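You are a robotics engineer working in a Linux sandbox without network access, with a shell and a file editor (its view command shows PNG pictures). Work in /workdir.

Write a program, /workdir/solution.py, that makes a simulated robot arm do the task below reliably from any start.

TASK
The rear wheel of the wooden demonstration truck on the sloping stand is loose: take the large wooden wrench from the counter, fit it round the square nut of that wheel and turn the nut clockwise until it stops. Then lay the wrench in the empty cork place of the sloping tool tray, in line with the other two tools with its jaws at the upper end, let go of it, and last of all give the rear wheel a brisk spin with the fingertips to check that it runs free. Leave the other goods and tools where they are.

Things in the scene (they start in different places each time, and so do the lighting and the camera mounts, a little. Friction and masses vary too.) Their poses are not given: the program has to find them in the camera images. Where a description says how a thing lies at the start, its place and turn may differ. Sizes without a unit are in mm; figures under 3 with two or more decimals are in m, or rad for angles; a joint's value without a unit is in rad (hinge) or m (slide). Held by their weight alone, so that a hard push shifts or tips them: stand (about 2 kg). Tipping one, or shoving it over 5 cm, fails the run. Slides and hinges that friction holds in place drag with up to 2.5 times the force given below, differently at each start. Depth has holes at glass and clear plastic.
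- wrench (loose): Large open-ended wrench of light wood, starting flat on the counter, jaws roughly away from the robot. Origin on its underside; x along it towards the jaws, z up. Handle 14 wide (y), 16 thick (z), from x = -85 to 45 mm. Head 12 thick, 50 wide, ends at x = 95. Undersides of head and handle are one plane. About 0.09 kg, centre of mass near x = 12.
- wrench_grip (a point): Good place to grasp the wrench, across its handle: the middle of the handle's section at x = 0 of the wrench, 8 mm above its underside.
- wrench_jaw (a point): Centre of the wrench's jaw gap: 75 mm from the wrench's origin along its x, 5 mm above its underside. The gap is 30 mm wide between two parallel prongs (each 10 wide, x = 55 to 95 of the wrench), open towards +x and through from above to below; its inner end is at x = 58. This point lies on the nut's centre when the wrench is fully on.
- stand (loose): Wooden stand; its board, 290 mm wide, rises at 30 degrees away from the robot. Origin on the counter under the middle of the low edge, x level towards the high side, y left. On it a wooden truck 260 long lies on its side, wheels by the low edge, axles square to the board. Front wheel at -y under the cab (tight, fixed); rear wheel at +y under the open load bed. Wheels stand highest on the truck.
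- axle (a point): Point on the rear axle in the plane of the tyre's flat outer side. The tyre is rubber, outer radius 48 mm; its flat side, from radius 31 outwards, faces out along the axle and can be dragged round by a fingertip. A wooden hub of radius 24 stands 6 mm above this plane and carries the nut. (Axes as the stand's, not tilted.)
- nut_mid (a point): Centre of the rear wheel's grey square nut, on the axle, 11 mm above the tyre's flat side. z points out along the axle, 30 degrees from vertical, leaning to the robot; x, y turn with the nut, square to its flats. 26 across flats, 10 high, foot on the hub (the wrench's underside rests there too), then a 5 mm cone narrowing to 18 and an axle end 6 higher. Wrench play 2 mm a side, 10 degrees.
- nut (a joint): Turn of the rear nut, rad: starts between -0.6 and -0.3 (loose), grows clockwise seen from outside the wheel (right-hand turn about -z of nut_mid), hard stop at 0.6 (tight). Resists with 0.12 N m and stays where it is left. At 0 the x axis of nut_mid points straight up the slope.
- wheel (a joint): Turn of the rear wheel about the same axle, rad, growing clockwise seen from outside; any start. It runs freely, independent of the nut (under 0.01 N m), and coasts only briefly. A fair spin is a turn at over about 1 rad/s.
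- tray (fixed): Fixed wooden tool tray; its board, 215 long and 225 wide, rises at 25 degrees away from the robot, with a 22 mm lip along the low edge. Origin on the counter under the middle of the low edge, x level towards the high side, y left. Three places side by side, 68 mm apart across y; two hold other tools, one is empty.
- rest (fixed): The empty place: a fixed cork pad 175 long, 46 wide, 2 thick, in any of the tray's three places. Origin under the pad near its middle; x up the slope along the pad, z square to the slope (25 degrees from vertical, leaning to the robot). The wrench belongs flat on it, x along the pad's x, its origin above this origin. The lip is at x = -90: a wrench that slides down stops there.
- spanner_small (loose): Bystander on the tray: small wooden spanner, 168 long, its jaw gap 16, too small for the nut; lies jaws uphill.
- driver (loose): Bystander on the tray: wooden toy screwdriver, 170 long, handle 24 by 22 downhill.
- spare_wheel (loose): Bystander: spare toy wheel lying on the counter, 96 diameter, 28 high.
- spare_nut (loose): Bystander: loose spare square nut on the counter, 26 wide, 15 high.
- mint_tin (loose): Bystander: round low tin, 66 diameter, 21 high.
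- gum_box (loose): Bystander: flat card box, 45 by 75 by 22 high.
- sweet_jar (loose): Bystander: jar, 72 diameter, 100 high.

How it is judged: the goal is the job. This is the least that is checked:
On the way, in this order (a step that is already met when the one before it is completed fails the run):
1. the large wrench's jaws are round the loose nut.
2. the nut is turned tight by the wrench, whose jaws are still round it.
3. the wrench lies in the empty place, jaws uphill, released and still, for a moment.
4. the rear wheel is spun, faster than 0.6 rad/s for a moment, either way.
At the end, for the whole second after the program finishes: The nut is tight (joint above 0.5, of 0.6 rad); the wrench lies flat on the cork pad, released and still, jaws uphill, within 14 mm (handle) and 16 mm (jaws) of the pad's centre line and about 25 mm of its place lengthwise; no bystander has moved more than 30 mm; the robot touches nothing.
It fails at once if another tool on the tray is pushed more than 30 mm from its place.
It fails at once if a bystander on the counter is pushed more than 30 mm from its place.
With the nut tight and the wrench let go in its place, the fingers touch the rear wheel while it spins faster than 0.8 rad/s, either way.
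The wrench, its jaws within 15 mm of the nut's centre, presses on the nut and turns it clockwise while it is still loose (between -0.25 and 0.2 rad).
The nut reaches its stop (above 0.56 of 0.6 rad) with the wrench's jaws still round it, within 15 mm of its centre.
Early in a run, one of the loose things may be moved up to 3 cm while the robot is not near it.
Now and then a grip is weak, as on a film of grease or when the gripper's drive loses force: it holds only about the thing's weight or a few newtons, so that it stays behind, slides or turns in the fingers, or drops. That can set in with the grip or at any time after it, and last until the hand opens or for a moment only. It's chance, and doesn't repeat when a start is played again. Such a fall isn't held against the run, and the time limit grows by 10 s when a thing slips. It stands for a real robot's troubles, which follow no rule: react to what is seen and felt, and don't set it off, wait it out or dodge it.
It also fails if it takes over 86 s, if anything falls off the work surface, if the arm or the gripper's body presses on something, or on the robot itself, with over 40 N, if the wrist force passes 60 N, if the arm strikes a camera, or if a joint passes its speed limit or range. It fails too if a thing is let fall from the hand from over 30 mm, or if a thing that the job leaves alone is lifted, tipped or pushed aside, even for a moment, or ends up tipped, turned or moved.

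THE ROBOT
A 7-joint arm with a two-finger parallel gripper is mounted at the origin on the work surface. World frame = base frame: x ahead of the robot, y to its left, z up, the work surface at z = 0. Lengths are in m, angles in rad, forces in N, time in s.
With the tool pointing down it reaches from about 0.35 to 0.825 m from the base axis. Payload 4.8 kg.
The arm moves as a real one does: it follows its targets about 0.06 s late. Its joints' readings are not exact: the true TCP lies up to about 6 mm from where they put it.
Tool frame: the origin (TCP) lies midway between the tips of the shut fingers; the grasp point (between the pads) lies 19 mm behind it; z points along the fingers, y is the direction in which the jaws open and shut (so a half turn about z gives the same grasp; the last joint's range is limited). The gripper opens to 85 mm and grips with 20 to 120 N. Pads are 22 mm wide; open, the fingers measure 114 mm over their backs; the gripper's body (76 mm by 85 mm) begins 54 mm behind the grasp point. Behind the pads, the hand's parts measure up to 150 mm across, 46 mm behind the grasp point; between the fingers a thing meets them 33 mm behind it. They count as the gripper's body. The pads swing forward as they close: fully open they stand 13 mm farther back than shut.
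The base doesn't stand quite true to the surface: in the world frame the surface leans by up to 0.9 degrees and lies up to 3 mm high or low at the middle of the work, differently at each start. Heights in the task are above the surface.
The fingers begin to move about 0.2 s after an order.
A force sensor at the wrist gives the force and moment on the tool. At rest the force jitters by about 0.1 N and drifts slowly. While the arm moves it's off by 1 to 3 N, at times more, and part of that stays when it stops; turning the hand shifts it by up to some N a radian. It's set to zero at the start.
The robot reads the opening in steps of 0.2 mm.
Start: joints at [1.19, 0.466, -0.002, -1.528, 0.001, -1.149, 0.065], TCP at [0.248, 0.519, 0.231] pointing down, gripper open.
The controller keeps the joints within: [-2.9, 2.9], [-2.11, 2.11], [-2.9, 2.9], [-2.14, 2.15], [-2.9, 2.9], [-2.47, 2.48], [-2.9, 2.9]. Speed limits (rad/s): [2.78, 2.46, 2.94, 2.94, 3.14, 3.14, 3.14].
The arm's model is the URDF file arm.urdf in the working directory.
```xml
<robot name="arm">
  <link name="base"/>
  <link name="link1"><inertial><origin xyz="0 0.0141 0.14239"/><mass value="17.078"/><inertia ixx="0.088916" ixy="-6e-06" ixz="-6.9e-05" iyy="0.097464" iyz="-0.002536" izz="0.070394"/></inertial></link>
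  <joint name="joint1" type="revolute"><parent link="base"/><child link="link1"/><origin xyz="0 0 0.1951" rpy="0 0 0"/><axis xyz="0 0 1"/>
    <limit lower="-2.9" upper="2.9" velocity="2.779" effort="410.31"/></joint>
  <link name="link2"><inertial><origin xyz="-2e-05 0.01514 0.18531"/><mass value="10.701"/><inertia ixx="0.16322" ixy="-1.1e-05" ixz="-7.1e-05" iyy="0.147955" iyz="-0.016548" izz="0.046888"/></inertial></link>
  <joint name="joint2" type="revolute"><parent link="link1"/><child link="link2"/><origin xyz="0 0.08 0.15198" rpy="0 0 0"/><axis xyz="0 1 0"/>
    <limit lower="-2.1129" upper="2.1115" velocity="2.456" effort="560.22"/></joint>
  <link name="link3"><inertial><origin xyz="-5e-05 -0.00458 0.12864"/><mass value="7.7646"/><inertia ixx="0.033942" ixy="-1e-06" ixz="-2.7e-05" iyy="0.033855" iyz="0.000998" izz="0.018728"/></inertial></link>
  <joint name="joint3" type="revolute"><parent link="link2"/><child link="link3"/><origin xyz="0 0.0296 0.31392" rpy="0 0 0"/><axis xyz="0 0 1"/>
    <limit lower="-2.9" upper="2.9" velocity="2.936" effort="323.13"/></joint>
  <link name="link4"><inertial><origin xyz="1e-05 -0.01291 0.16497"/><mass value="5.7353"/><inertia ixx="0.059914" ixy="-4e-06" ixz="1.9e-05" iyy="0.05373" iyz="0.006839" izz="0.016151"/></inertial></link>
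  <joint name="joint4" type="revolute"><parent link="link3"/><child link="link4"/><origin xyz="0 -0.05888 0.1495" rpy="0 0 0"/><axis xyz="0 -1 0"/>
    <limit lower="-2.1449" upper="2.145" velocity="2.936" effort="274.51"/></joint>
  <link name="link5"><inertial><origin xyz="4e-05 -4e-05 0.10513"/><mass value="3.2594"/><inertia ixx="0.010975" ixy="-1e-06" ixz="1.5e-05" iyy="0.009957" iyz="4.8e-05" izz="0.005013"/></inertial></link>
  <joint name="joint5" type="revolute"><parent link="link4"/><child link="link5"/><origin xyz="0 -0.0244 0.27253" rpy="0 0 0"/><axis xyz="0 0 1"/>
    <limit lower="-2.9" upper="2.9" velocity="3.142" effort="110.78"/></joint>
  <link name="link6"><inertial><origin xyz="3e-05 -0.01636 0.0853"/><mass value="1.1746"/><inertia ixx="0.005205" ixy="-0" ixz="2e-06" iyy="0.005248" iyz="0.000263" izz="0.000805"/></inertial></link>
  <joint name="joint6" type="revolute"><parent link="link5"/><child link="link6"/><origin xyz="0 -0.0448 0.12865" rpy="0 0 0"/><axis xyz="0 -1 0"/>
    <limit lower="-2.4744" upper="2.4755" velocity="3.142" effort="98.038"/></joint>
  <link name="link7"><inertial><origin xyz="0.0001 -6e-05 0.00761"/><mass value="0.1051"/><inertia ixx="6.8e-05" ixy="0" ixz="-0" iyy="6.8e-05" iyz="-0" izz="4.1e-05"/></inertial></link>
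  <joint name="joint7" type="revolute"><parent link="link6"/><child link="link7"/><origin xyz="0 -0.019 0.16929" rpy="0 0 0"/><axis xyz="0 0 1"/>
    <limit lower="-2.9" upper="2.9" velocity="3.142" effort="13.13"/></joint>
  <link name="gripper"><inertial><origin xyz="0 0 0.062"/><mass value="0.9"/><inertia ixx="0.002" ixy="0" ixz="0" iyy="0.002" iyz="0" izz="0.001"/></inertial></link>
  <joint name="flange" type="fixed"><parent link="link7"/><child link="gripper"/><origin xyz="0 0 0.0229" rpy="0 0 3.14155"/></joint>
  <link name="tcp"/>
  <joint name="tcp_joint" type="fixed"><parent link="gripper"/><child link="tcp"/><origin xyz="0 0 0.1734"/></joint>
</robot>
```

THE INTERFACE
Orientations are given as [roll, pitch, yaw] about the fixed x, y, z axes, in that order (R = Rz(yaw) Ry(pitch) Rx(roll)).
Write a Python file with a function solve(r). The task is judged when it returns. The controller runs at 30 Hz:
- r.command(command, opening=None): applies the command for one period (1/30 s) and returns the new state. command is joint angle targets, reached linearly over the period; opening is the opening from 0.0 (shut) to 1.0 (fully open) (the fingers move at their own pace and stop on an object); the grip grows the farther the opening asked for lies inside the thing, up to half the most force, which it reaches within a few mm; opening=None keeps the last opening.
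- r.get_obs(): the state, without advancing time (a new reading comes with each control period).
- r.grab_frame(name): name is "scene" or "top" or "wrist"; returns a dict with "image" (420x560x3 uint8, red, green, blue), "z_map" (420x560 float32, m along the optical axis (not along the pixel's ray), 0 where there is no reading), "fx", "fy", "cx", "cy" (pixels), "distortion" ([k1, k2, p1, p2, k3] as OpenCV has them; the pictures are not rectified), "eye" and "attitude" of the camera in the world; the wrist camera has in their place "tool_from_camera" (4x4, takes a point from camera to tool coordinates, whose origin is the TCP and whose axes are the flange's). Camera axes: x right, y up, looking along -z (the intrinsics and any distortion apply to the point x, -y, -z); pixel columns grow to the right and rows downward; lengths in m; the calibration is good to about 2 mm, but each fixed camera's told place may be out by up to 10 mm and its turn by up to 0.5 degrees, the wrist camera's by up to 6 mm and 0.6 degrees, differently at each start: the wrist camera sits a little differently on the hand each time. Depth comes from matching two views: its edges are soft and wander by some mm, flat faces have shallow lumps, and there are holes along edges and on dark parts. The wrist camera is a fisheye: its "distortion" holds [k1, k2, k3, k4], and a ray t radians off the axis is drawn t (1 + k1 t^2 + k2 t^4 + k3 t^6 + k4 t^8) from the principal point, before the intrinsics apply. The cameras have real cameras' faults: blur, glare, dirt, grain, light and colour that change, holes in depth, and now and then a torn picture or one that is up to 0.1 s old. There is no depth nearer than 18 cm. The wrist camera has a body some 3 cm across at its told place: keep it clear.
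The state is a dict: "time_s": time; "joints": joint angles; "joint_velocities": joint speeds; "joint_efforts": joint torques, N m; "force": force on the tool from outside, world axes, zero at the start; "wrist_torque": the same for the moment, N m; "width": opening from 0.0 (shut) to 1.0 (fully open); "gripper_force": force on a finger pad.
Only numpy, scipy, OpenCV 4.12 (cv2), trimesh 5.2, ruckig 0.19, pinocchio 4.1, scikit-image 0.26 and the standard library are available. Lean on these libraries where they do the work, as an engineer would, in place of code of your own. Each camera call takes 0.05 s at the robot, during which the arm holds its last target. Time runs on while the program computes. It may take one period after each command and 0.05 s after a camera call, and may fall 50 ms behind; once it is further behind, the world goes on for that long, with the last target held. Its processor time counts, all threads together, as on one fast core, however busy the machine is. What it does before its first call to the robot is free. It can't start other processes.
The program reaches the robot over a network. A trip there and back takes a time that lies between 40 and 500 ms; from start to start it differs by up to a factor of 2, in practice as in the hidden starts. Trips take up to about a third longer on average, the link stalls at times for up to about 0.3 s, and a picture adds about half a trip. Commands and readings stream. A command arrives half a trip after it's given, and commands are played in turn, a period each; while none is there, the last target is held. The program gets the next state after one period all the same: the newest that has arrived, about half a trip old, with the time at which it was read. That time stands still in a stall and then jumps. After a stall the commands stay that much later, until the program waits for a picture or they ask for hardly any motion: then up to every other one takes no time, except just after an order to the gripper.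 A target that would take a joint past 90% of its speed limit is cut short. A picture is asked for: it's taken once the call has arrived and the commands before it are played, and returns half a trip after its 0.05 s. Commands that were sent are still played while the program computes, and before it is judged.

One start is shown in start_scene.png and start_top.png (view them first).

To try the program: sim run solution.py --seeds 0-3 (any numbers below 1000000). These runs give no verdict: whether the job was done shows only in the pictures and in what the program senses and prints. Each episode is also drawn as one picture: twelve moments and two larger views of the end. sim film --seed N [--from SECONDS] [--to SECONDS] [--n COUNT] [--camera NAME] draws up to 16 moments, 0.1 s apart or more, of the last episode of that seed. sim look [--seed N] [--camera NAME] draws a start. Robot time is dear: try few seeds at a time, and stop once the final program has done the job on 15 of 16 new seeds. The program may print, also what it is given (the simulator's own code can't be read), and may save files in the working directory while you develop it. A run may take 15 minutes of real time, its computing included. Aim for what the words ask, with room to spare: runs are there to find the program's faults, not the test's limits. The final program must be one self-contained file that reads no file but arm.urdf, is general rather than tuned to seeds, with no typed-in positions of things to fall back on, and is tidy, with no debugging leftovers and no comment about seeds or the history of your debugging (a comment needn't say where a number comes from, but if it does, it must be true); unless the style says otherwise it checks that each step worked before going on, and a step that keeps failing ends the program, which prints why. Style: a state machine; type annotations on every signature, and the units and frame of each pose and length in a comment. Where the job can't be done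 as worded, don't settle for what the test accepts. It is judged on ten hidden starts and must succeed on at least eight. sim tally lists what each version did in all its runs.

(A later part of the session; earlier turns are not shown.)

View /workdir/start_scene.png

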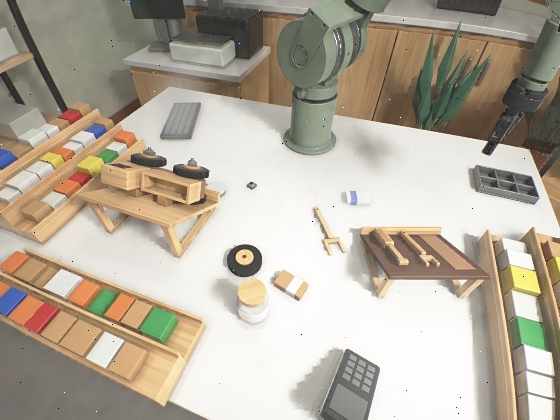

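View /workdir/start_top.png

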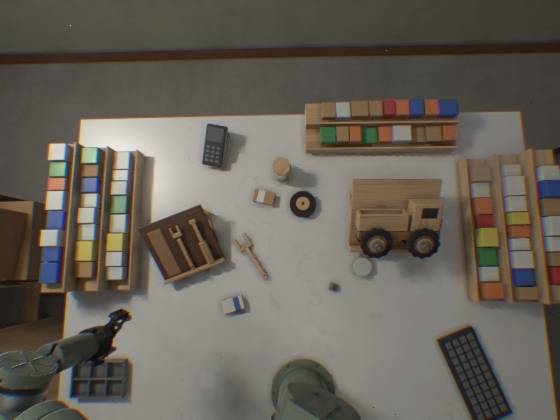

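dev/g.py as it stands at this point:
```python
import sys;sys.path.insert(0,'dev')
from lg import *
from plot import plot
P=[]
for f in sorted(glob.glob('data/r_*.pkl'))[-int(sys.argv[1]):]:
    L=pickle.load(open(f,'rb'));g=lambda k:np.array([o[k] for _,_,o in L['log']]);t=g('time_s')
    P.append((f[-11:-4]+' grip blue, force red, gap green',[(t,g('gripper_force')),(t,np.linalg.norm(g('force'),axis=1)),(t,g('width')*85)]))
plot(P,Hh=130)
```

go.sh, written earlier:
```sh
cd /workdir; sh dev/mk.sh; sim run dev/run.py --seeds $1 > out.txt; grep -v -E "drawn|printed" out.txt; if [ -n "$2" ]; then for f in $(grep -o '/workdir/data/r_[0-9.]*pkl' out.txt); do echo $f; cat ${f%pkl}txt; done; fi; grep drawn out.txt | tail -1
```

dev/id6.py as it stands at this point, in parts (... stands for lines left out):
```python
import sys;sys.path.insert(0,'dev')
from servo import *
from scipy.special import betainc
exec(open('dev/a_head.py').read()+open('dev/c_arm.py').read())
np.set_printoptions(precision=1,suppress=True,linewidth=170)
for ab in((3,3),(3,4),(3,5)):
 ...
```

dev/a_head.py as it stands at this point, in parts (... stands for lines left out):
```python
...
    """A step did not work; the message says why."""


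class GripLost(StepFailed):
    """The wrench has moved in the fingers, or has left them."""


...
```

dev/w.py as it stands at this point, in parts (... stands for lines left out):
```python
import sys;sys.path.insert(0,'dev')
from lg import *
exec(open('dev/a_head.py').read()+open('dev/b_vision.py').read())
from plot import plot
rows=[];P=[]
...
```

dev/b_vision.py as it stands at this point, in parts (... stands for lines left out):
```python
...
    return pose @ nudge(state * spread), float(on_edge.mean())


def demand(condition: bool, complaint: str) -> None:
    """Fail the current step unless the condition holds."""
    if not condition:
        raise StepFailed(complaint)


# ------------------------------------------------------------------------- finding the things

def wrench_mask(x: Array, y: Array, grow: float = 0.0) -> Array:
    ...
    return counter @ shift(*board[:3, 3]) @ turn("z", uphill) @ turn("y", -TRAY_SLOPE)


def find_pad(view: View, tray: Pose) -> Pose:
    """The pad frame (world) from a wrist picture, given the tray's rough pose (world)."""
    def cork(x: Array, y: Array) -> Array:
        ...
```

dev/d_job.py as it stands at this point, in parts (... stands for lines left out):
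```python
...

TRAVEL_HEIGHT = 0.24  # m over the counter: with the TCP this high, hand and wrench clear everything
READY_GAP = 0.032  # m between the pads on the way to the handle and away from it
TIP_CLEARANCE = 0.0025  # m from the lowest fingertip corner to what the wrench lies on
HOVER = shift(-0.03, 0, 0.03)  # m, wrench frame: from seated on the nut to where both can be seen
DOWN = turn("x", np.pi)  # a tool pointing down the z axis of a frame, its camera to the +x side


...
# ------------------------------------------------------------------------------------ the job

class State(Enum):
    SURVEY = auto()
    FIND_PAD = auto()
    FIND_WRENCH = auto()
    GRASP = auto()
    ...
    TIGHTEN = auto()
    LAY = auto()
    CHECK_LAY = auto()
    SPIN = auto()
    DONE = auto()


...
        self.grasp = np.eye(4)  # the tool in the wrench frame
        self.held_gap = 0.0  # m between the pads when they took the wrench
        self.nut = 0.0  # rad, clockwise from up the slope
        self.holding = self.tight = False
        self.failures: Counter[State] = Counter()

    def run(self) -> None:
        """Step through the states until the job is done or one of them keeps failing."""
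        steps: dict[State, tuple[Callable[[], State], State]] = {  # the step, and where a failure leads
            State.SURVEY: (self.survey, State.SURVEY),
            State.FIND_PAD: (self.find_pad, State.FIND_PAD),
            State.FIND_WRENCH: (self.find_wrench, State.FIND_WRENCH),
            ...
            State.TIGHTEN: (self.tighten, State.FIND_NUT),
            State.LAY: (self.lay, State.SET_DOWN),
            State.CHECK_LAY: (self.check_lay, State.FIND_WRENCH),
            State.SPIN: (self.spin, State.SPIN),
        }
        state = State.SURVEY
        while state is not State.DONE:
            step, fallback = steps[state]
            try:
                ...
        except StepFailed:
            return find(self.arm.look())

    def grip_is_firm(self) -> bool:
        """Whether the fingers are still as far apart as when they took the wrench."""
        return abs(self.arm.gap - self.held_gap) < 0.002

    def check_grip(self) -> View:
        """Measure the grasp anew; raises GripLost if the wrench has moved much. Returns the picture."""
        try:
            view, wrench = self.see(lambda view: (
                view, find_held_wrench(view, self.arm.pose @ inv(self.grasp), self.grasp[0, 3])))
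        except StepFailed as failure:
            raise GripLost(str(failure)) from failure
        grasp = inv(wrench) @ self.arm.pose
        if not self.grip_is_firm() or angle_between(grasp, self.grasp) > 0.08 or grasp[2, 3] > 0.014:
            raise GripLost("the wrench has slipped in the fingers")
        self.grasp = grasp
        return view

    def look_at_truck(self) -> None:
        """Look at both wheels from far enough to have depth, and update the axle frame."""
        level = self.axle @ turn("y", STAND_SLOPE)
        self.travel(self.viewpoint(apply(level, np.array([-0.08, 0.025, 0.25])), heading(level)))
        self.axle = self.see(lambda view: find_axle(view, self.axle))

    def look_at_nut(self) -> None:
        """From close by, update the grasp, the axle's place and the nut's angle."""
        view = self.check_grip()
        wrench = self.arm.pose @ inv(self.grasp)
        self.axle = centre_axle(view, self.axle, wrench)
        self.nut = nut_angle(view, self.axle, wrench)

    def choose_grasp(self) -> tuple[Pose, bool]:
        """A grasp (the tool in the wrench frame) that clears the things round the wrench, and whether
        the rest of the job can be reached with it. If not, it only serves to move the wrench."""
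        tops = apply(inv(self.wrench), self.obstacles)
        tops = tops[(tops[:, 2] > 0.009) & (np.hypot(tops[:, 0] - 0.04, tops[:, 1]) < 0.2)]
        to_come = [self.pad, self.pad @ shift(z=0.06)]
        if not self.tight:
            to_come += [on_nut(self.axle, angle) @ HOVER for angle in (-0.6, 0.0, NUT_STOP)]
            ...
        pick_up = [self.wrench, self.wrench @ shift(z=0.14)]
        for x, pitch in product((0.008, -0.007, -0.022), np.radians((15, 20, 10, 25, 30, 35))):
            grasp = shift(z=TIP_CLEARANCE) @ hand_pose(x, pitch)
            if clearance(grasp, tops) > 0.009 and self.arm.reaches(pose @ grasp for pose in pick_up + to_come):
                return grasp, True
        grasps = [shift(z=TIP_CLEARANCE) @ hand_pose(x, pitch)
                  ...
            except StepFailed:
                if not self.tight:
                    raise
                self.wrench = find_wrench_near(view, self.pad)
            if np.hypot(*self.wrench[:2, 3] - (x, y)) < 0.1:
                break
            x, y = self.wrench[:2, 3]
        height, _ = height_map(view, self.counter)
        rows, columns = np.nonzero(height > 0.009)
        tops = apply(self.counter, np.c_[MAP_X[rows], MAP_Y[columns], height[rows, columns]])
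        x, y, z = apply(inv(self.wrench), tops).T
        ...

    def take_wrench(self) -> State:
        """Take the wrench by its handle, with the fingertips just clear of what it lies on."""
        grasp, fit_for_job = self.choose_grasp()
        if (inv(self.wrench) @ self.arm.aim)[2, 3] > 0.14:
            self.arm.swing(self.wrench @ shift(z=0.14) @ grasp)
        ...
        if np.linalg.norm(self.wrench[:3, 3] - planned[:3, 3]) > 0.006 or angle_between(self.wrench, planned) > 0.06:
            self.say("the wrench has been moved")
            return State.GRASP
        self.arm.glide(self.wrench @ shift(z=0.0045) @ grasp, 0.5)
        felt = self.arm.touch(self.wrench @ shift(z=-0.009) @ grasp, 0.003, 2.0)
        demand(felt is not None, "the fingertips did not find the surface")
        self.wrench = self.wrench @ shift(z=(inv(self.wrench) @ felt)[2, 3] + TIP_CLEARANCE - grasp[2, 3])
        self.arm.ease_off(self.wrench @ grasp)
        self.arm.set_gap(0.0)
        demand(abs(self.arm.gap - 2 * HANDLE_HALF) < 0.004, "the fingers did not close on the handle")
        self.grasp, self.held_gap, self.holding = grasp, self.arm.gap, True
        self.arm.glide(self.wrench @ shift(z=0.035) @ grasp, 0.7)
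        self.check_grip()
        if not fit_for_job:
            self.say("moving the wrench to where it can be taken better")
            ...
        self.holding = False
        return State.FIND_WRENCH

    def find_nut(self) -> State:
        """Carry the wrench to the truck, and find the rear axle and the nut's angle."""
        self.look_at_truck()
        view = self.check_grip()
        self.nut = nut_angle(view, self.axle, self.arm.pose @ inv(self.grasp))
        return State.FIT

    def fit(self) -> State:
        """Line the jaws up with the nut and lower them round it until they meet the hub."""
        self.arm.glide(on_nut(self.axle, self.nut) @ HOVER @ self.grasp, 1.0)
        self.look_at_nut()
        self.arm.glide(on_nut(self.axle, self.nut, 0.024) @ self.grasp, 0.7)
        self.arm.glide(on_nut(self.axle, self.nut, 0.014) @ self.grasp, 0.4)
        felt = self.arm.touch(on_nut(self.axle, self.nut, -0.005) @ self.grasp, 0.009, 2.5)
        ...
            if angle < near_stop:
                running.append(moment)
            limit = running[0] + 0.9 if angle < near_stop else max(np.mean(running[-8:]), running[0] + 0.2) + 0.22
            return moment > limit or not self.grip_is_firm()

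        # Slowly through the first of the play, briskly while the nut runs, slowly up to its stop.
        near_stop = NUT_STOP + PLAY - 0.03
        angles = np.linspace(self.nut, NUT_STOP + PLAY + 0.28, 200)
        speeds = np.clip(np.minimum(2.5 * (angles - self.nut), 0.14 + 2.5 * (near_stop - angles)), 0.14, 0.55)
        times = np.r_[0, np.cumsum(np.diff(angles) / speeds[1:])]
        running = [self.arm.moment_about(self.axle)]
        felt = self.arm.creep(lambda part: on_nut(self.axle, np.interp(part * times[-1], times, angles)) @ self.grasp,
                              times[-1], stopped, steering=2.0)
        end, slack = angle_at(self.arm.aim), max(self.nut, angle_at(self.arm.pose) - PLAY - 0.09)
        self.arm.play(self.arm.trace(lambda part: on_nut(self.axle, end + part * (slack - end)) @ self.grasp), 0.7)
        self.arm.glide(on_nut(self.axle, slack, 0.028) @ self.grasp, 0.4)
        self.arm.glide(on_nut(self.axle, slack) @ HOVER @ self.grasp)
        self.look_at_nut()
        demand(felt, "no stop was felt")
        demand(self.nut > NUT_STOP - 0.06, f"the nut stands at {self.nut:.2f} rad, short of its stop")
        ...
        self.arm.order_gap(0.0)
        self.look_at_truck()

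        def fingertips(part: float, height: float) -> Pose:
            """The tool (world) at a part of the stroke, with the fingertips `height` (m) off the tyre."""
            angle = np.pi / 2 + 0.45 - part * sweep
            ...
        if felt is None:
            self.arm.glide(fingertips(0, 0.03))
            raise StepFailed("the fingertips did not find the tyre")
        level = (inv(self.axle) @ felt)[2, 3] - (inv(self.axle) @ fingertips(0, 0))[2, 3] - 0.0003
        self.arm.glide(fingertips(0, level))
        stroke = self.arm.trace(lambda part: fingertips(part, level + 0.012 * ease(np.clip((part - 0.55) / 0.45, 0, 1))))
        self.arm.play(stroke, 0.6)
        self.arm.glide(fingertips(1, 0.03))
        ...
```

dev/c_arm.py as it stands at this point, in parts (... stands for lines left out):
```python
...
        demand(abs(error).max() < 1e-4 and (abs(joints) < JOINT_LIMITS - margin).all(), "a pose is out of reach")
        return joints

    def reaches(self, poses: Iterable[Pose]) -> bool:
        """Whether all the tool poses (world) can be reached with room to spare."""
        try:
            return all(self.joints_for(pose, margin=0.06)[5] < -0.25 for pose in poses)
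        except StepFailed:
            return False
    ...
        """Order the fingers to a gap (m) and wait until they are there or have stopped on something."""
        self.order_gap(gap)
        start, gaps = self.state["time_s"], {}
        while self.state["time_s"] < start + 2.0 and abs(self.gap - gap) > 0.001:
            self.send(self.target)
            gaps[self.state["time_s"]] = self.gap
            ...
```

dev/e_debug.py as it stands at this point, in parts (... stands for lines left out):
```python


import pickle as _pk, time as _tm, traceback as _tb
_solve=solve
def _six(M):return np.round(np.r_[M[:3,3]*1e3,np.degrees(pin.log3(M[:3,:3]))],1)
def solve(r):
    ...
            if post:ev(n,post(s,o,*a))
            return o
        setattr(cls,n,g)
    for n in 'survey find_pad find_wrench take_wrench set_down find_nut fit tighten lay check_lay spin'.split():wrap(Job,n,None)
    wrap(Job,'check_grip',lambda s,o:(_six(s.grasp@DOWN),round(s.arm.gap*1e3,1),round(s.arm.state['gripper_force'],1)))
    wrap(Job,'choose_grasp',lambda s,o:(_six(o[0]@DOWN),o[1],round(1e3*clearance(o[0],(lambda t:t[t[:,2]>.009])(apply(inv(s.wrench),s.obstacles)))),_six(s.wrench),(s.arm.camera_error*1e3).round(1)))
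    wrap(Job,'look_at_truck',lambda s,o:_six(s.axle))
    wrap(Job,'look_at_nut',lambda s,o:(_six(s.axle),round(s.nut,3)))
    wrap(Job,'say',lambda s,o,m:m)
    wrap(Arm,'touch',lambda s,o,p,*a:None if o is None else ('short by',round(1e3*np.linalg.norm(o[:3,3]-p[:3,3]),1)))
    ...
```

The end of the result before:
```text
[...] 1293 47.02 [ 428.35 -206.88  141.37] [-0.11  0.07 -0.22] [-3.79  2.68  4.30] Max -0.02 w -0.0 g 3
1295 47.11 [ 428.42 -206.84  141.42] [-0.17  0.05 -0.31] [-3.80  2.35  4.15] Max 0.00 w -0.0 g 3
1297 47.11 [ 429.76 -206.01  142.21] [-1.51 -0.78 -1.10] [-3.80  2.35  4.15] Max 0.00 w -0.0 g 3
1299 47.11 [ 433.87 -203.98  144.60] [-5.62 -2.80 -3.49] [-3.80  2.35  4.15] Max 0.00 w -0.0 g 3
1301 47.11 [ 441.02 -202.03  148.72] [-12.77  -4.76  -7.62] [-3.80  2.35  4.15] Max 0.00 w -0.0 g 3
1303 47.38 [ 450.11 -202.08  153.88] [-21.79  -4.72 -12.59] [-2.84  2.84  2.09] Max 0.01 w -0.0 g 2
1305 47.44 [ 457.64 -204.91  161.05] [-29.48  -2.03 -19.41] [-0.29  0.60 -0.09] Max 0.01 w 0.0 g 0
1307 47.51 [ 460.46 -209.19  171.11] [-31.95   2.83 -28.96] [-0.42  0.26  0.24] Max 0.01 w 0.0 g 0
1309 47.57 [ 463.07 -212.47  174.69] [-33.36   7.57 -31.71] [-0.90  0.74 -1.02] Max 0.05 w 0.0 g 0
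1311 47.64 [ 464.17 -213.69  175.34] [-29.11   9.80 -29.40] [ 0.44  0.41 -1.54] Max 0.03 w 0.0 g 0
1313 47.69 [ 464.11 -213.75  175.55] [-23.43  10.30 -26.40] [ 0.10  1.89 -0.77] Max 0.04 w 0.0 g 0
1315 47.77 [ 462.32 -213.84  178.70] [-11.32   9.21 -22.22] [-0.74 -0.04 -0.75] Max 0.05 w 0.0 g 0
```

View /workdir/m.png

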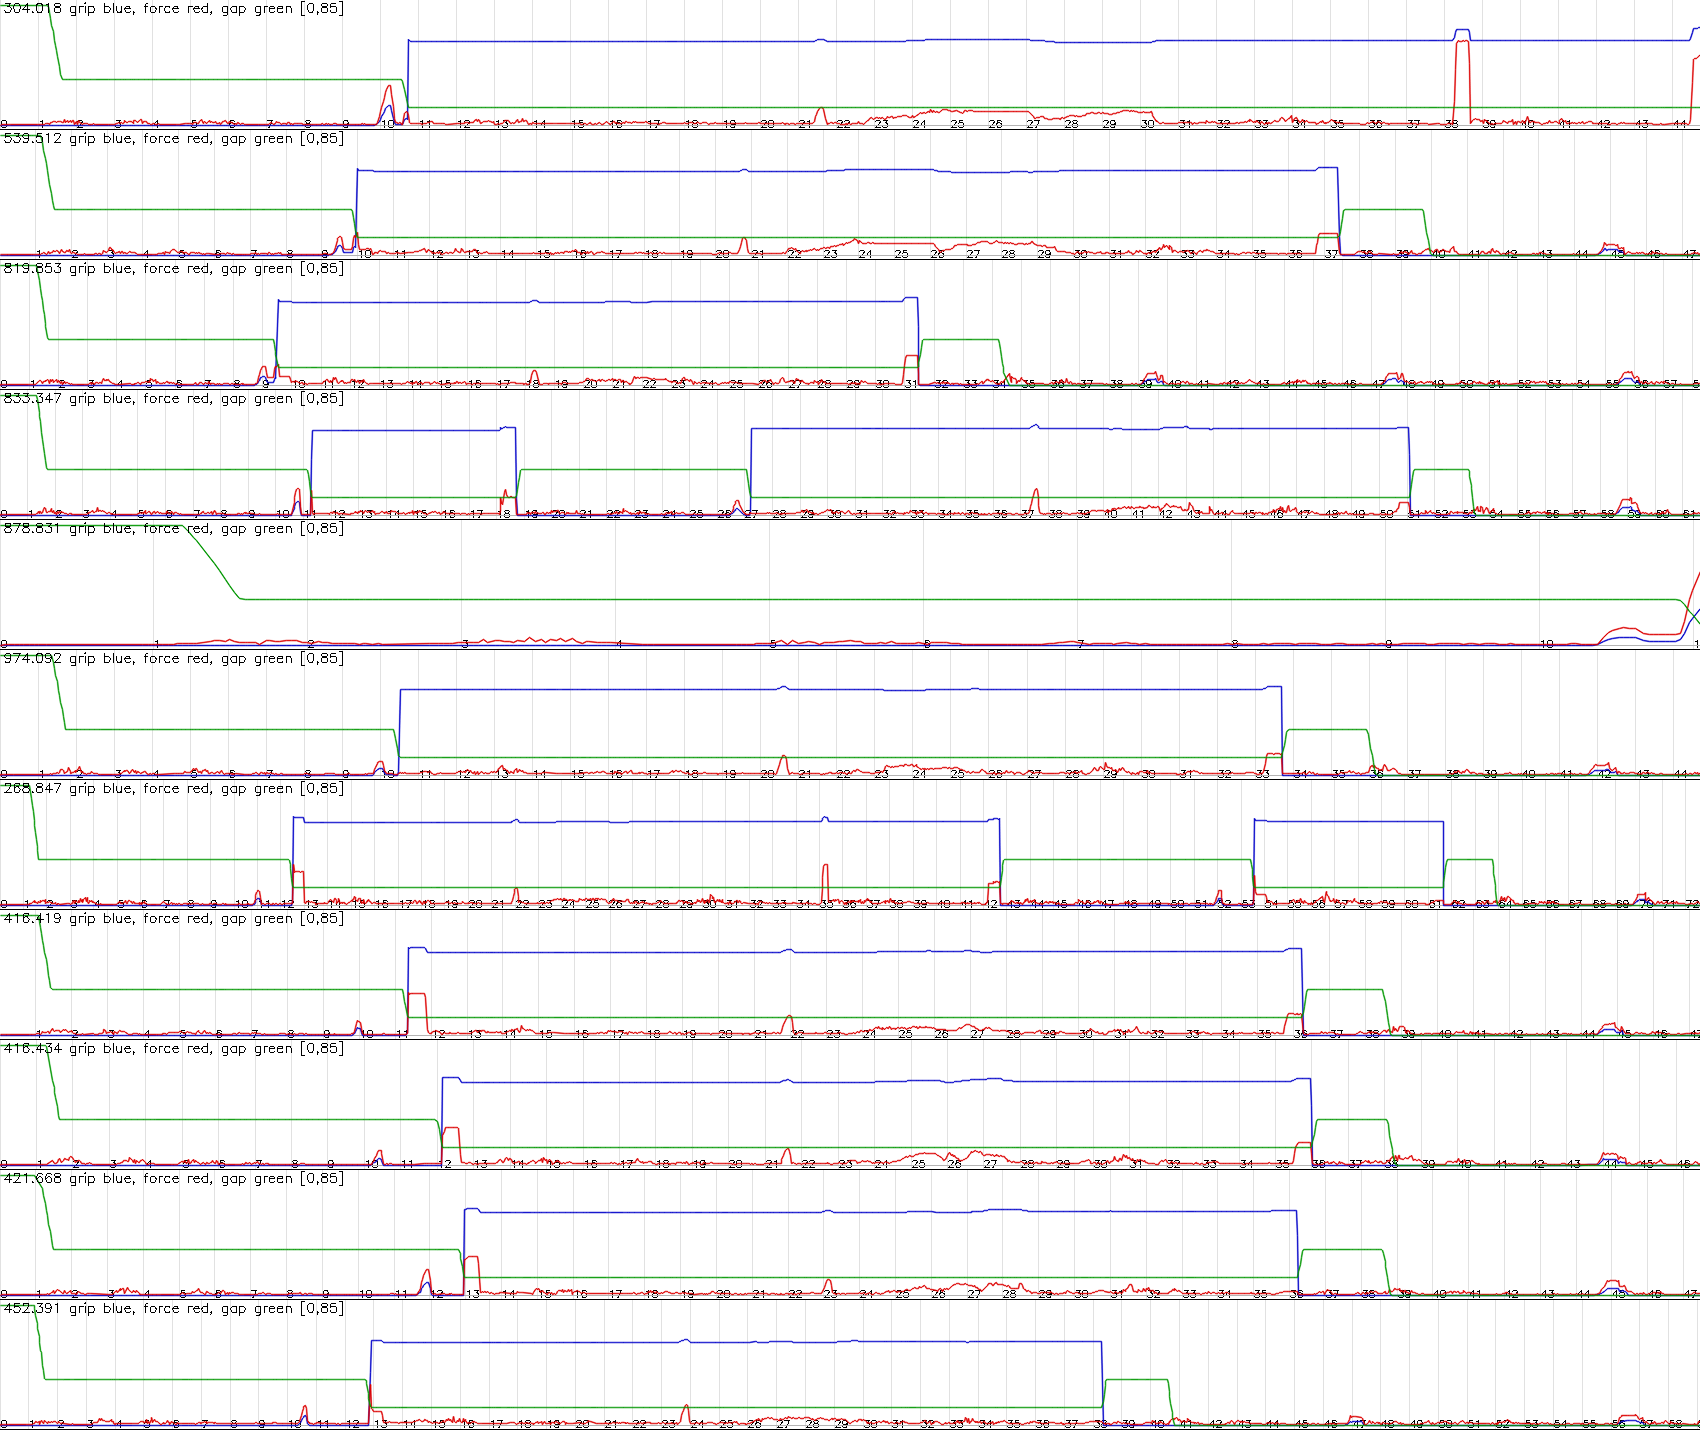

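```bash
cd /workdir; python3 - <<'E'
import re
s=open('dev/a_head.py').read()
s=s.replace('''class GripLost(StepFailed):
    """The wrench has moved in the fingers, or has left them."""''','''class BadGrip(StepFailed):
    """The wrench has left the fingers, or must be put down and taken afresh."""


def demand(condition: bool, complaint: str) -> None:
    """Fail the current step unless the condition holds."""
    if not condition:
        raise StepFailed(complaint)''')
open('dev/a_head.py','w').write(s)
s=open('dev/b_vision.py').read()
a=s.index("def demand(");b=s.index("# ------------------------------------------------------------------------- finding")
s=s[:a]+s[b:]
open('dev/b_vision.py','w').write(s)

s=open('dev/d_job.py').read().replace("GripLost","BadGrip")
def rep(a,b,n=1):
    global s
    assert a in s,a
    s=s.replace(a,b,n)
def between(a,b,new):
    global s
    i=s.index(a);j=s.index(b,i);s=s[:i]+new+s[j:]
rep("DOWN = turn","LAST_ANGLE = NUT_STOP + PLAY + 0.28  # rad: the wrench is never turned further than this\nDOWN = turn")
rep("    SURVEY = auto()\n","    \"\"\"The steps of the job.\"\"\"\n\n    CALIBRATE = auto()\n    SURVEY = auto()\n")
rep("            State.SURVEY: (self","            State.CALIBRATE: (self.calibrate, State.CALIBRATE),\n            State.SURVEY: (self")
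rep("        state = State.SURVEY\n","        state = State.CALIBRATE\n")
rep("    SPIN = auto()\n","    FIND_WHEEL = auto()\n    SPIN = auto()\n")
rep("            State.SPIN: (self","            State.FIND_WHEEL: (self.find_wheel, State.FIND_WHEEL),\n            State.SPIN: (self")
rep("self.holding = self.tight = False","self.holding = self.slipped = self.tight = False")
between("    def grip_is_firm(","    def look_at_truck",'''    def grip_is_firm(self) -> bool:
        """Whether the fingers still squeeze, as far apart as when they took the wrench."""
        return abs(self.arm.gap - self.held_gap) < 0.002 and self.arm.state["gripper_force"] > 20

    def check_grip(self, for_work: bool = True) -> View:
        """Measure the grasp anew and return the picture; raises BadGrip if the wrench has slipped,
        or if it is wanted `for_work` and the grip is slack."""
        self.slipped = True
        try:
            view, wrench = self.see(lambda view: (
                view, find_held_wrench(view, self.arm.pose @ inv(self.grasp), self.grasp[0, 3])))
        except StepFailed as failure:
            raise BadGrip(str(failure)) from failure
        grasp = inv(wrench) @ self.arm.pose
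        slide, twist = np.linalg.norm(grasp[:3, 3] - self.grasp[:3, 3]), angle_between(grasp, self.grasp)
        if self.arm.gap < HANDLE_HALF or slide > 0.005 or twist > 0.08:
            raise BadGrip("the wrench has slipped in the fingers")
        self.grasp, self.slipped = grasp, False
        if for_work and not self.grip_is_firm():
            raise BadGrip("the grip has gone slack")
        return view

''')
between("    def look_at_nut(","    def choose_grasp",'''    def read_nut(self, view: View) -> None:
        """Update the axle's place and the nut's angle from a close picture."""
        wrench = self.arm.pose @ inv(self.grasp)
        self.axle = centre_axle(view, self.axle, wrench)
        self.nut = nut_angle(view, self.axle, wrench)

    def work_poses(self) -> list[Pose]:
        """The wrench's poses (world) that are hardest to reach in what is left of the job."""
        poses = [self.pad, self.pad @ shift(z=0.06)]
        if not self.tight:
            poses += [on_nut(self.axle, angle) @ HOVER for angle in (-NUT_STOP, 0.0, NUT_STOP)]
            poses += [on_nut(self.axle, LAST_ANGLE)]
        return poses

    def lies_in_place(self) -> bool:
        """Whether the wrench was last seen lying well on the cork pad."""
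        origin, jaws = apply(inv(self.pad) @ self.wrench, np.array([[0, 0, 0], [JAW_X, 0, 0]]))
        return abs(origin[0]) < 0.018 and jaws[0] > origin[0] and max(abs(origin[1]), abs(jaws[1])) < 0.009

''')
between("        to_come = [self.pad","        pick_up =","")
rep("in pick_up + to_come)","in pick_up + self.work_poses())")
rep("""            if clearance(grasp, tops) > 0.009 and self.arm.reaches(pose @ grasp for pose in pick_up + self.work_poses()):""","""            poses = [pose @ grasp for pose in pick_up + self.work_poses()]
            if clearance(grasp, tops) > 0.009 and self.arm.reaches(poses):""")
between("    def put(","    def find_pad(",'''    def put(self, place: Pose) -> None:
        """Lower the wrench onto a place (wrench pose, world), let go and back away. After a slip it
        may hang low or askew, so the place is felt for from higher up."""
        def at(height: float) -> Pose:
            """The tool (world) with the wrench `height` (m) over the place."""
            return place @ shift(z=height) @ self.grasp

        self.arm.glide(at(0.035 if self.slipped else 0.005), 0.6)
        if not self.slipped or self.arm.touch(at(0.012), 0.018, 8.0) is None:
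            self.arm.touch(at(-0.001), 0.003, 2.0)
        self.arm.set_gap(READY_GAP)
        self.holding = False
        self.arm.glide(at(0.07))

    # ---- the states

    def calibrate(self) -> State:
        """Find the wrist camera's true place from the open fingers; a new try turns the hand to
        get another background."""
        if self.failures[State.CALIBRATE]:
            self.arm.glide(shift(z=0.02) @ self.arm.aim @ turn("z", 0.5))
        self.arm.camera_error = self.see(lambda view: finger_offset(view, self.arm.pose))
        self.arm.order_gap(READY_GAP)
        return State.SURVEY

    def survey(self) -> State:
        """Find the things roughly with the camera above the counter."""
        view = self.arm.look("top")
        self.counter = find_counter(view)
        height, colour = height_map(view, self.counter)
        self.tray = spot_tray(self.counter, height)
        self.axle = spot_axle(self.counter, height, colour)
        try:
            self.wrench = spot_wrench(view, self.counter)
        except StepFailed:  # the wrist camera will search for it, beginning between tray and truck
            self.wrench = straight(self.tray, self.axle)(0.5)
        return State.FIND_PAD

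''')
rep("""                self.wrench = find_wrench_near(view, self.pad)
            if np.hypot""","""                self.wrench = find_wrench_near(view, self.pad)
            if np.hypot""")
rep("""        height, _ = height_map(view, self.counter)
""","""        if self.tight and self.lies_in_place():
            return State.FIND_WHEEL
        height, _ = height_map(view, self.counter)
""")
between("        grasp, fit_for_job = self.choose_grasp()","        self.arm.glide(self.wrench @ shift(z=0.0045)",'''        for _ in range(3):  # the wrench may have been moved since it was last seen
            planned, (grasp, fit_for_job) = self.wrench, self.choose_grasp()
            if (inv(planned) @ self.arm.aim)[2, 3] > 0.14:
                self.arm.swing(planned @ shift(z=0.14) @ grasp)
            self.arm.glide(planned @ shift(z=0.07) @ grasp)
            self.wrench = self.see(lambda view: find_wrench_near(view, planned))
            if np.linalg.norm(self.wrench[:3, 3] - planned[:3, 3]) < 0.006 and angle_between(self.wrench, planned) < 0.06:
                break
        else:
            raise StepFailed("the wrench is seen in a new place each time")
''')
between("        self.arm.set_gap(0.0)\n        demand(abs","    def find_nut",'''        self.arm.set_gap(LIGHT_GRIP_GAP)  # the full squeeze would also press the wrench on the surface
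        demand(abs(self.arm.gap - 2 * HANDLE_HALF) < 0.004, "the fingers did not close on the handle")
        self.grasp, self.holding = grasp, True
        self.arm.order_gap(0.0)
        self.arm.glide(self.wrench @ shift(z=0.035) @ grasp, 0.7)
        self.arm.settle()
        self.held_gap = self.arm.gap
        self.check_grip()
        if not fit_for_job:
            self.wrench = free_place(self.counter, self.obstacles)
            raise BadGrip("there is no room for a working grip here, so the wrench is moved first")
        return State.LAY if self.tight else State.FIND_NUT

    def set_down(self) -> State:
        """Put the wrench down, if it is still in the hand, so that it can be taken afresh."""
        above = self.wrench @ shift(z=0.07) @ self.grasp
        if self.holding and self.arm.gap > HANDLE_HALF and np.hypot(*above[:2, 3] - self.arm.aim[:2, 3]) > 0.03:
            self.travel(above)
        if self.holding and self.arm.gap > HANDLE_HALF:
            self.put(self.wrench)
        self.arm.set_gap(READY_GAP)
        self.holding = False
        return State.FIND_WRENCH

''')
rep("TIP_CLEARANCE =","LIGHT_GRIP_GAP = 0.012  # m asked of the fingers for a light hold on the handle\nTIP_CLEARANCE =")
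rep("""self.arm.pose @ inv(self.grasp))
        return State.FIT""","""self.arm.pose @ inv(self.grasp))
        if not self.arm.reaches((pose @ self.grasp for pose in self.work_poses()), margin=0.02):
            raise BadGrip("the nut is out of reach with this grasp")
        return State.FIT""")
rep("        self.look_at_nut()\n        self.arm.glide(on_nut(self.axle, self.nut, 0.024)","        self.read_nut(self.check_grip())\n        self.arm.glide(on_nut(self.axle, self.nut, 0.024)")
rep("        self.look_at_nut()\n        demand(felt","        self.see(self.read_nut)\n        demand(felt")
rep("NUT_STOP + PLAY + 0.28, 200","LAST_ANGLE, 200")
rep("""return moment > limit or not self.grip_is_firm()""","""return moment > limit or not self.grip_is_firm()""")
rep("""        end, slack = angle_at""","""        felt &= self.grip_is_firm()
        end, slack = angle_at""")
between("        self.check_grip()\n        self.put(self.pad","        def fingertips",'''        self.check_grip(for_work=False)
        self.put(self.pad)
        return State.CHECK_LAY

    def check_lay(self) -> State:
        """See that the wrench lies where it should."""
        self.wrench = self.see(lambda view: find_wrench_near(view, self.pad))
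        demand(self.lies_in_place(), "the wrench lies askew")
        x, y = 1000 * (inv(self.pad) @ self.wrench)[:2, 3]
        self.say(f"the wrench lies {x:.0f} mm along and {y:.0f} mm across from the middle of the pad")
        return State.FIND_WHEEL

    def find_wheel(self) -> State:
        """Shut the fingers and find the rear wheel again, as the stand may have shifted."""
        self.arm.glide(self.raised(self.arm.aim))
        self.arm.order_gap(0.0)
        self.look_at_truck()
        return State.SPIN

    def spin(self) -> State:
        """Flick the rear wheel clockwise: shut fingertips on the tyre's flat side, drawn round its
        left part and lifted off at speed. Each new try presses a little harder."""
        radius, sweep = 0.04, 1.3  # m from the axle; rad round it, the later part while lifting off
        press = 0.0005 + 0.0004 * self.failures[State.SPIN]  # m beyond the first touch

''')
rep("(inv(self.axle) @ fingertips(0, 0))[2, 3] - 0.0003","(inv(self.axle) @ fingertips(0, 0))[2, 3] - press")
rep("""        self.arm.glide(fingertips(0, level))
""","")
open('dev/d_job.py','w').write(s)
s=open('dev/c_arm.py').read()
rep('''poses: Iterable[Pose]) -> bool:
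        """Whether all the tool poses (world) can be reached with room to spare."""''','''poses: Iterable[Pose], margin: float = 0.06) -> bool:
        """Whether all the tool poses (world) can be reached, `margin` (rad) inside the joints' limits
        and with the wrist bent well away from its singular, straight posture."""''')
rep("margin=0.06)[5]","margin=margin)[5]")
rep("""        while self.state["time_s"] < start + 2.0 and abs(self.gap - gap) > 0.001:""","""        while self.state["time_s"] < start + 2.0 and abs(self.gap - gap) > 0.0005:""")
open('dev/c_arm.py','w').write(s)
s=open('dev/e_debug.py').read()
s=s.replace("'survey find_pad","'calibrate find_wheel survey find_pad").replace("wrap(Job,'look_at_nut',lambda s,o:","wrap(Job,'read_nut',lambda s,o,v:")
s=s.replace("            st=dict(","""            if FAULT:
                k=[i for i,t,m in L['ev'] if m=='>> '+FAULT['state']];n=len(L['log'])-k[0]-FAULT['after'] if k else -1
                if n==0:ev('FAULT');o=FAULT['gap']/85
                elif n==FAULT['ticks'] and not FAULT.get('over'):o=0.
                elif n>0 and o:FAULT['over']=1
            st=dict(""").replace("_solve=solve","FAULT=eval(open('/workdir/dev/fault.txt').read())")
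open('dev/e_debug.py','w').write(s)
E
echo None > dev/fault.txt; sh dev/go.sh 10-13 v; python3 dev/g.py 4
```

View /workdir/m.png

```text
seed 10: ran (50.25 s, 0.79 s of it while the program computed)
  peaks (forces smoothed over 0.04 s; joint_speed as a share of its limit): {'wrist_N': 19.09, 'joint_speed': 0.5}
     31.7 s  the nut is tight, seen at 0.61 rad
     39.6 s  the wrench lies -7 mm along and 3 mm across from the middle of the pad
     48.8 s  done: the nut is tight, the wrench is in its place and the wheel runs free
    /workdir/data/r_1799219730.552.pkl
seed 11: ran (49.16 s, 0.66 s of it while the program computed)
  peaks (forces smoothed over 0.04 s; joint_speed as a share of its limit): {'wrist_N': 19.26, 'joint_speed': 0.5}
     30.1 s  the nut is tight, seen at 0.61 rad
     37.9 s  the wrench lies -8 mm along and -0 mm across from the middle of the pad
     47.7 s  done: the nut is tight, the wrench is in its place and the wheel runs free
    /workdir/data/r_1799219731.416.pkl
seed 12: ran (48.4 s, 0.68 s of it while the program computed)
  peaks (forces smoothed over 0.04 s; joint_speed as a share of its limit): {'wrist_N': 15.64, 'joint_speed': 0.51}
     29.6 s  the nut is tight, seen at 0.60 rad
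     37.6 s  the wrench lies -8 mm along and 3 mm across from the middle of the pad
     46.8 s  done: the nut is tight, the wrench is in its place and the wheel runs free
    /workdir/data/r_1799219736.388.pkl
seed 13: ran (63.01 s, 0.88 s of it while the program computed)
  peaks (forces smoothed over 0.04 s; joint_speed as a share of its limit): {'wrist_N': 19.42, 'joint_speed': 0.53}
     12.9 s  GRASP failed: the grip has gone slack
     43.2 s  the nut is tight, seen at 0.62 rad
     51.7 s  the wrench lies -8 mm along and -1 mm across from the middle of the pad
     61.6 s  done: the nut is tight, the wrench is in its place and the wheel runs free
    /workdir/data/r_1799219763.520.pkl
4 run
/workdir/data/r_1799219730.552.pkl
0 0.0 >> calibrate
11 0.5 >> survey
11 0.9 >> find_pad
57 2.8 >> find_wrench
99 4.7 >> take_wrench
99 4.7 choose_grasp (([ 8. ,  0. ,  5.3, -0. , 15. ,  0. ]), True, 69, ([518.3,  11.5,   3.6,   0.4,   0.4, -10.8]), ([-3.6, -2.9,  0.8]))
273 11.0 touch ('short by', (5.9))
306 12.1 ease_off [ 0.2 -0.6  0.2]
366 14.3 check_grip (([ 9.3,  0.5,  5.9,  0. , 14.2, -0.5]), 12.2, 58.6)
366 14.3 >> find_nut
428 16.6 look_at_truck [ 540.  -197.5  151.9   -1.2  -29.4   -5.9]
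434 17.1 check_grip (([ 9.5,  0.3,  6. , -0. , 14.2, -0.3]), 12.2, 58.6)
434 17.1 >> fit
506 19.7 check_grip (([ 9.1,  0.4,  6. , -0. , 14.5, -0.4]), 12.2, 58.6)
506 19.7 read_nut (([ 541.2, -197.8,  152.6,   -1.2,  -29.4,   -5.9]), -0.563)
602 22.9 touch ('short by', (3.7))
620 23.5 ease_off [-1.1 -0.6 -0.5]
620 23.5 >> tighten
859 31.7 read_nut (([ 541.1, -199.2,  153.4,   -1.2,  -29.4,   -5.9]), 0.606)
859 31.7 say the nut is tight, seen at 0.61 rad
859 31.7 >> lay
942 34.7 check_grip (([ 8.5,  0.2,  6. , -0. , 14.4, -0.9]), 12.2, 59.6)
1041 38.0 touch None
1073 39.1 >> check_lay
1082 39.7 say the wrench lies -7 mm along and 3 mm across from the middle of the pad
1082 39.7 >> find_wheel
1139 41.9 look_at_truck [ 539.4 -198.6  152.1   -1.3  -29.4   -6. ]
1139 41.9 >> spin
1262 46.2 touch ('short by', (7.7))
1333 48.8 likeness 0.03
1333 48.8 say done: the nut is tight, the wrench is in its place and the wheel runs free
/workdir/data/r_1799219731.416.pkl
0 0.0 >> calibrate
10 0.5 >> survey
10 1.0 >> find_pad
56 2.8 >> find_wrench
92 4.5 >> take_wrench
92 4.5 choose_grasp (([ 8. ,  0. ,  5.3, -0. , 15. ,  0. ]), True, 92, ([471. , -79.1,  -1.3,  -1. ,  -0.3,   5.3]), ([-4.3,  2.6,  0.7]))
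260 10.3 touch ('short by', (6.2))
293 11.4 ease_off [ 0.9 -0.2 -0.1]
350 13.5 check_grip (([ 8.6,  0.3,  5.8,  0. , 14.5, -0.4]), 12.2, 60.8)
350 13.5 >> find_nut
433 16.5 look_at_truck [ 468.8 -300.6  151.1   -3.1  -30.2   -7.6]
438 16.9 check_grip (([ 8.5,  0.6,  5.8,  0.1, 14.6, -0.5]), 12.2, 60.9)
438 16.9 >> fit
508 19.4 check_grip (([ 8.1,  0.3,  5.3,  0. , 14.9, -0.3]), 12.2, 60.9)
508 19.4 read_nut (([ 468.9, -299.7,  151.1,   -3.1,  -30.2,   -7.6]), -0.454)
606 22.7 touch ('short by', (3.3))
625 23.3 ease_off [-1.  -0.8 -0.5]
625 23.3 >> tighten
822 30.1 read_nut (([ 469.6, -301. ,  152. ,   -3.1,  -30.2,   -7.6]), 0.614)
822 30.1 say the nut is tight, seen at 0.61 rad
822 30.1 >> lay
902 33.0 check_grip (([ 8.6,  0.1,  5.6,  0.1, 14.3, -0.7]), 12.2, 60.9)
1002 36.3 touch None
1032 37.3 >> check_lay
1042 37.9 say the wrench lies -8 mm along and -0 mm across from the middle of the pad
1042 37.9 >> find_wheel
1104 40.3 look_at_truck [ 470.2 -302.4  151.4   -3.5  -30.2   -9.2]
1104 40.3 >> spin
1242 45.1 touch ('short by', (6.6))
1314 47.7 likeness 0.0
1314 47.7 say done: the nut is tight, the wrench is in its place and the wheel runs free
/workdir/data/r_1799219736.388.pkl
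0 0.0 >> calibrate
10 0.5 >> survey
10 0.9 >> find_pad
56 2.6 >> find_wrench
101 4.6 >> take_wrench
101 4.6 choose_grasp (([ 8. ,  0. ,  5.3, -0. , 15. ,  0. ]), True, 26, ([622.9,  81. ,   3. ,  -0.2,  -0.7, -28.5]), ([ 2.1,  0.6, -5.5]))
272 10.4 touch ('short by', (5.4))
307 11.6 ease_off [-0.1 -0.3  0.3]
363 13.6 check_grip (([ 7.8,  0.3,  5.2, -0. , 15.5, -0. ]), 12.2, 60.6)
363 13.6 >> find_nut
431 16.2 look_at_truck [ 592.4 -138.2  154.9   -1.8  -30.6   -5.2]
437 16.5 check_grip (([ 8.3,  0.3,  6. , -0.1, 14.4,  0. ]), 12.2, 60.7)
437 16.5 >> fit
501 18.8 check_grip (([ 7.5,  0.4,  5.8, -0.1, 14.9, -0.2]), 12.2, 60.7)
501 18.8 read_nut (([ 592.8, -138.7,  155.2,   -1.8,  -30.6,   -5.2]), -0.477)
595 21.9 touch ('short by', (3.7))
612 22.5 ease_off [-1.3 -0.3 -0.6]
612 22.5 >> tighten
817 29.6 read_nut (([ 591.2, -140.2,  155.2,   -1.8,  -30.6,   -5.2]), 0.601)
817 29.6 say the nut is tight, seen at 0.60 rad
817 29.6 >> lay
901 32.8 check_grip (([ 7.6,  0.6,  5.5, -0. , 15.3, -0.7]), 12.2, 60.7)
991 35.8 touch ('short by', (0.4))
1021 36.8 >> check_lay
1035 37.6 say the wrench lies -8 mm along and 3 mm across from the middle of the pad
1035 37.6 >> find_wheel
1098 39.9 look_at_truck [ 589.9 -139.1  155.    -1.9  -30.6   -5.6]
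1098 39.9 >> spin
1224 44.3 touch ('short by', (7.0))
1296 46.8 likeness 0.1
1296 46.8 say done: the nut is tight, the wrench is in its place and the wheel runs free
/workdir/data/r_1799219763.520.pkl
0 0.0 >> calibrate
10 0.5 >> survey
10 0.9 >> find_pad
56 2.6 >> find_wrench
98 4.4 >> take_wrench
98 4.4 choose_grasp (([ 8. ,  0. ,  5.3, -0. , 15. ,  0. ]), True, 85, ([476.2, -45.8,   2.3,  -0.4,   0.1,  -3.8]), ([ 0. ,  3.9, -3.9]))
249 9.6 touch ('short by', (6.0))
280 10.7 ease_off [ 0.8 -0.3 -0.5]
340 12.9 say GRASP failed: the grip has gone slack
340 12.9 >> set_down
427 15.8 touch ('short by', (0.7))
458 16.8 >> find_wrench
515 19.2 >> take_wrench
515 19.2 choose_grasp (([ 8. ,  0. ,  5.3, -0. , 15. ,  0. ]), True, 85, ([477.1, -46. ,   2.5,  -0.3,   0.1,  -4. ]), ([ 0. ,  3.9, -3.9]))
680 24.9 touch ('short by', (5.7))
713 26.0 ease_off [-0.  -0.1  0.1]
773 28.2 check_grip (([ 8.4,  0.1,  5.9,  0. , 14.5, -0.2]), 12.2, 60.6)
773 28.2 >> find_nut
830 30.4 look_at_truck [ 589.7 -242.   153.4   -1.3  -29.8   -3.9]
835 30.7 check_grip (([ 8.4,  0.1,  6. , -0. , 14.3, -0.2]), 12.2, 60.7)
835 30.7 >> fit
886 32.6 check_grip (([ 8.3,  0.1,  6.3,  0. , 14.5, -0.5]), 12.2, 60.7)
886 32.6 read_nut (([ 589.4, -241. ,  153.2,   -1.3,  -29.8,   -3.9]), -0.325)
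988 36.0 touch ('short by', (1.5))
1006 36.6 ease_off [-1.2 -0.6 -0.5]
1006 36.6 >> tighten
1198 43.2 read_nut (([ 591.2, -241.7,  152.5,   -1.3,  -29.8,   -3.9]), 0.619)
1198 43.2 say the nut is tight, seen at 0.62 rad
1198 43.2 >> lay
1287 46.4 check_grip (([ 8.1,  0. ,  5.9, -0. , 14.7, -0.4]), 12.2, 60.7)
1383 49.6 touch None
1413 50.5 >> check_lay
1442 51.7 say the wrench lies -8 mm along and -1 mm across from the middle of the pad
1442 51.7 >> find_wheel
1512 54.4 look_at_truck [ 591.4 -241.3  153.4   -1.5  -29.8   -4.2]
1512 54.4 >> spin
1646 59.0 touch ('short by', (6.3))
1718 61.6 likeness 0.17
1718 61.6 say done: the nut is tight, the wrench is in its place and the wheel runs free
seed 13 drawn, picture: /workdir/pics/film_26_13.png
```

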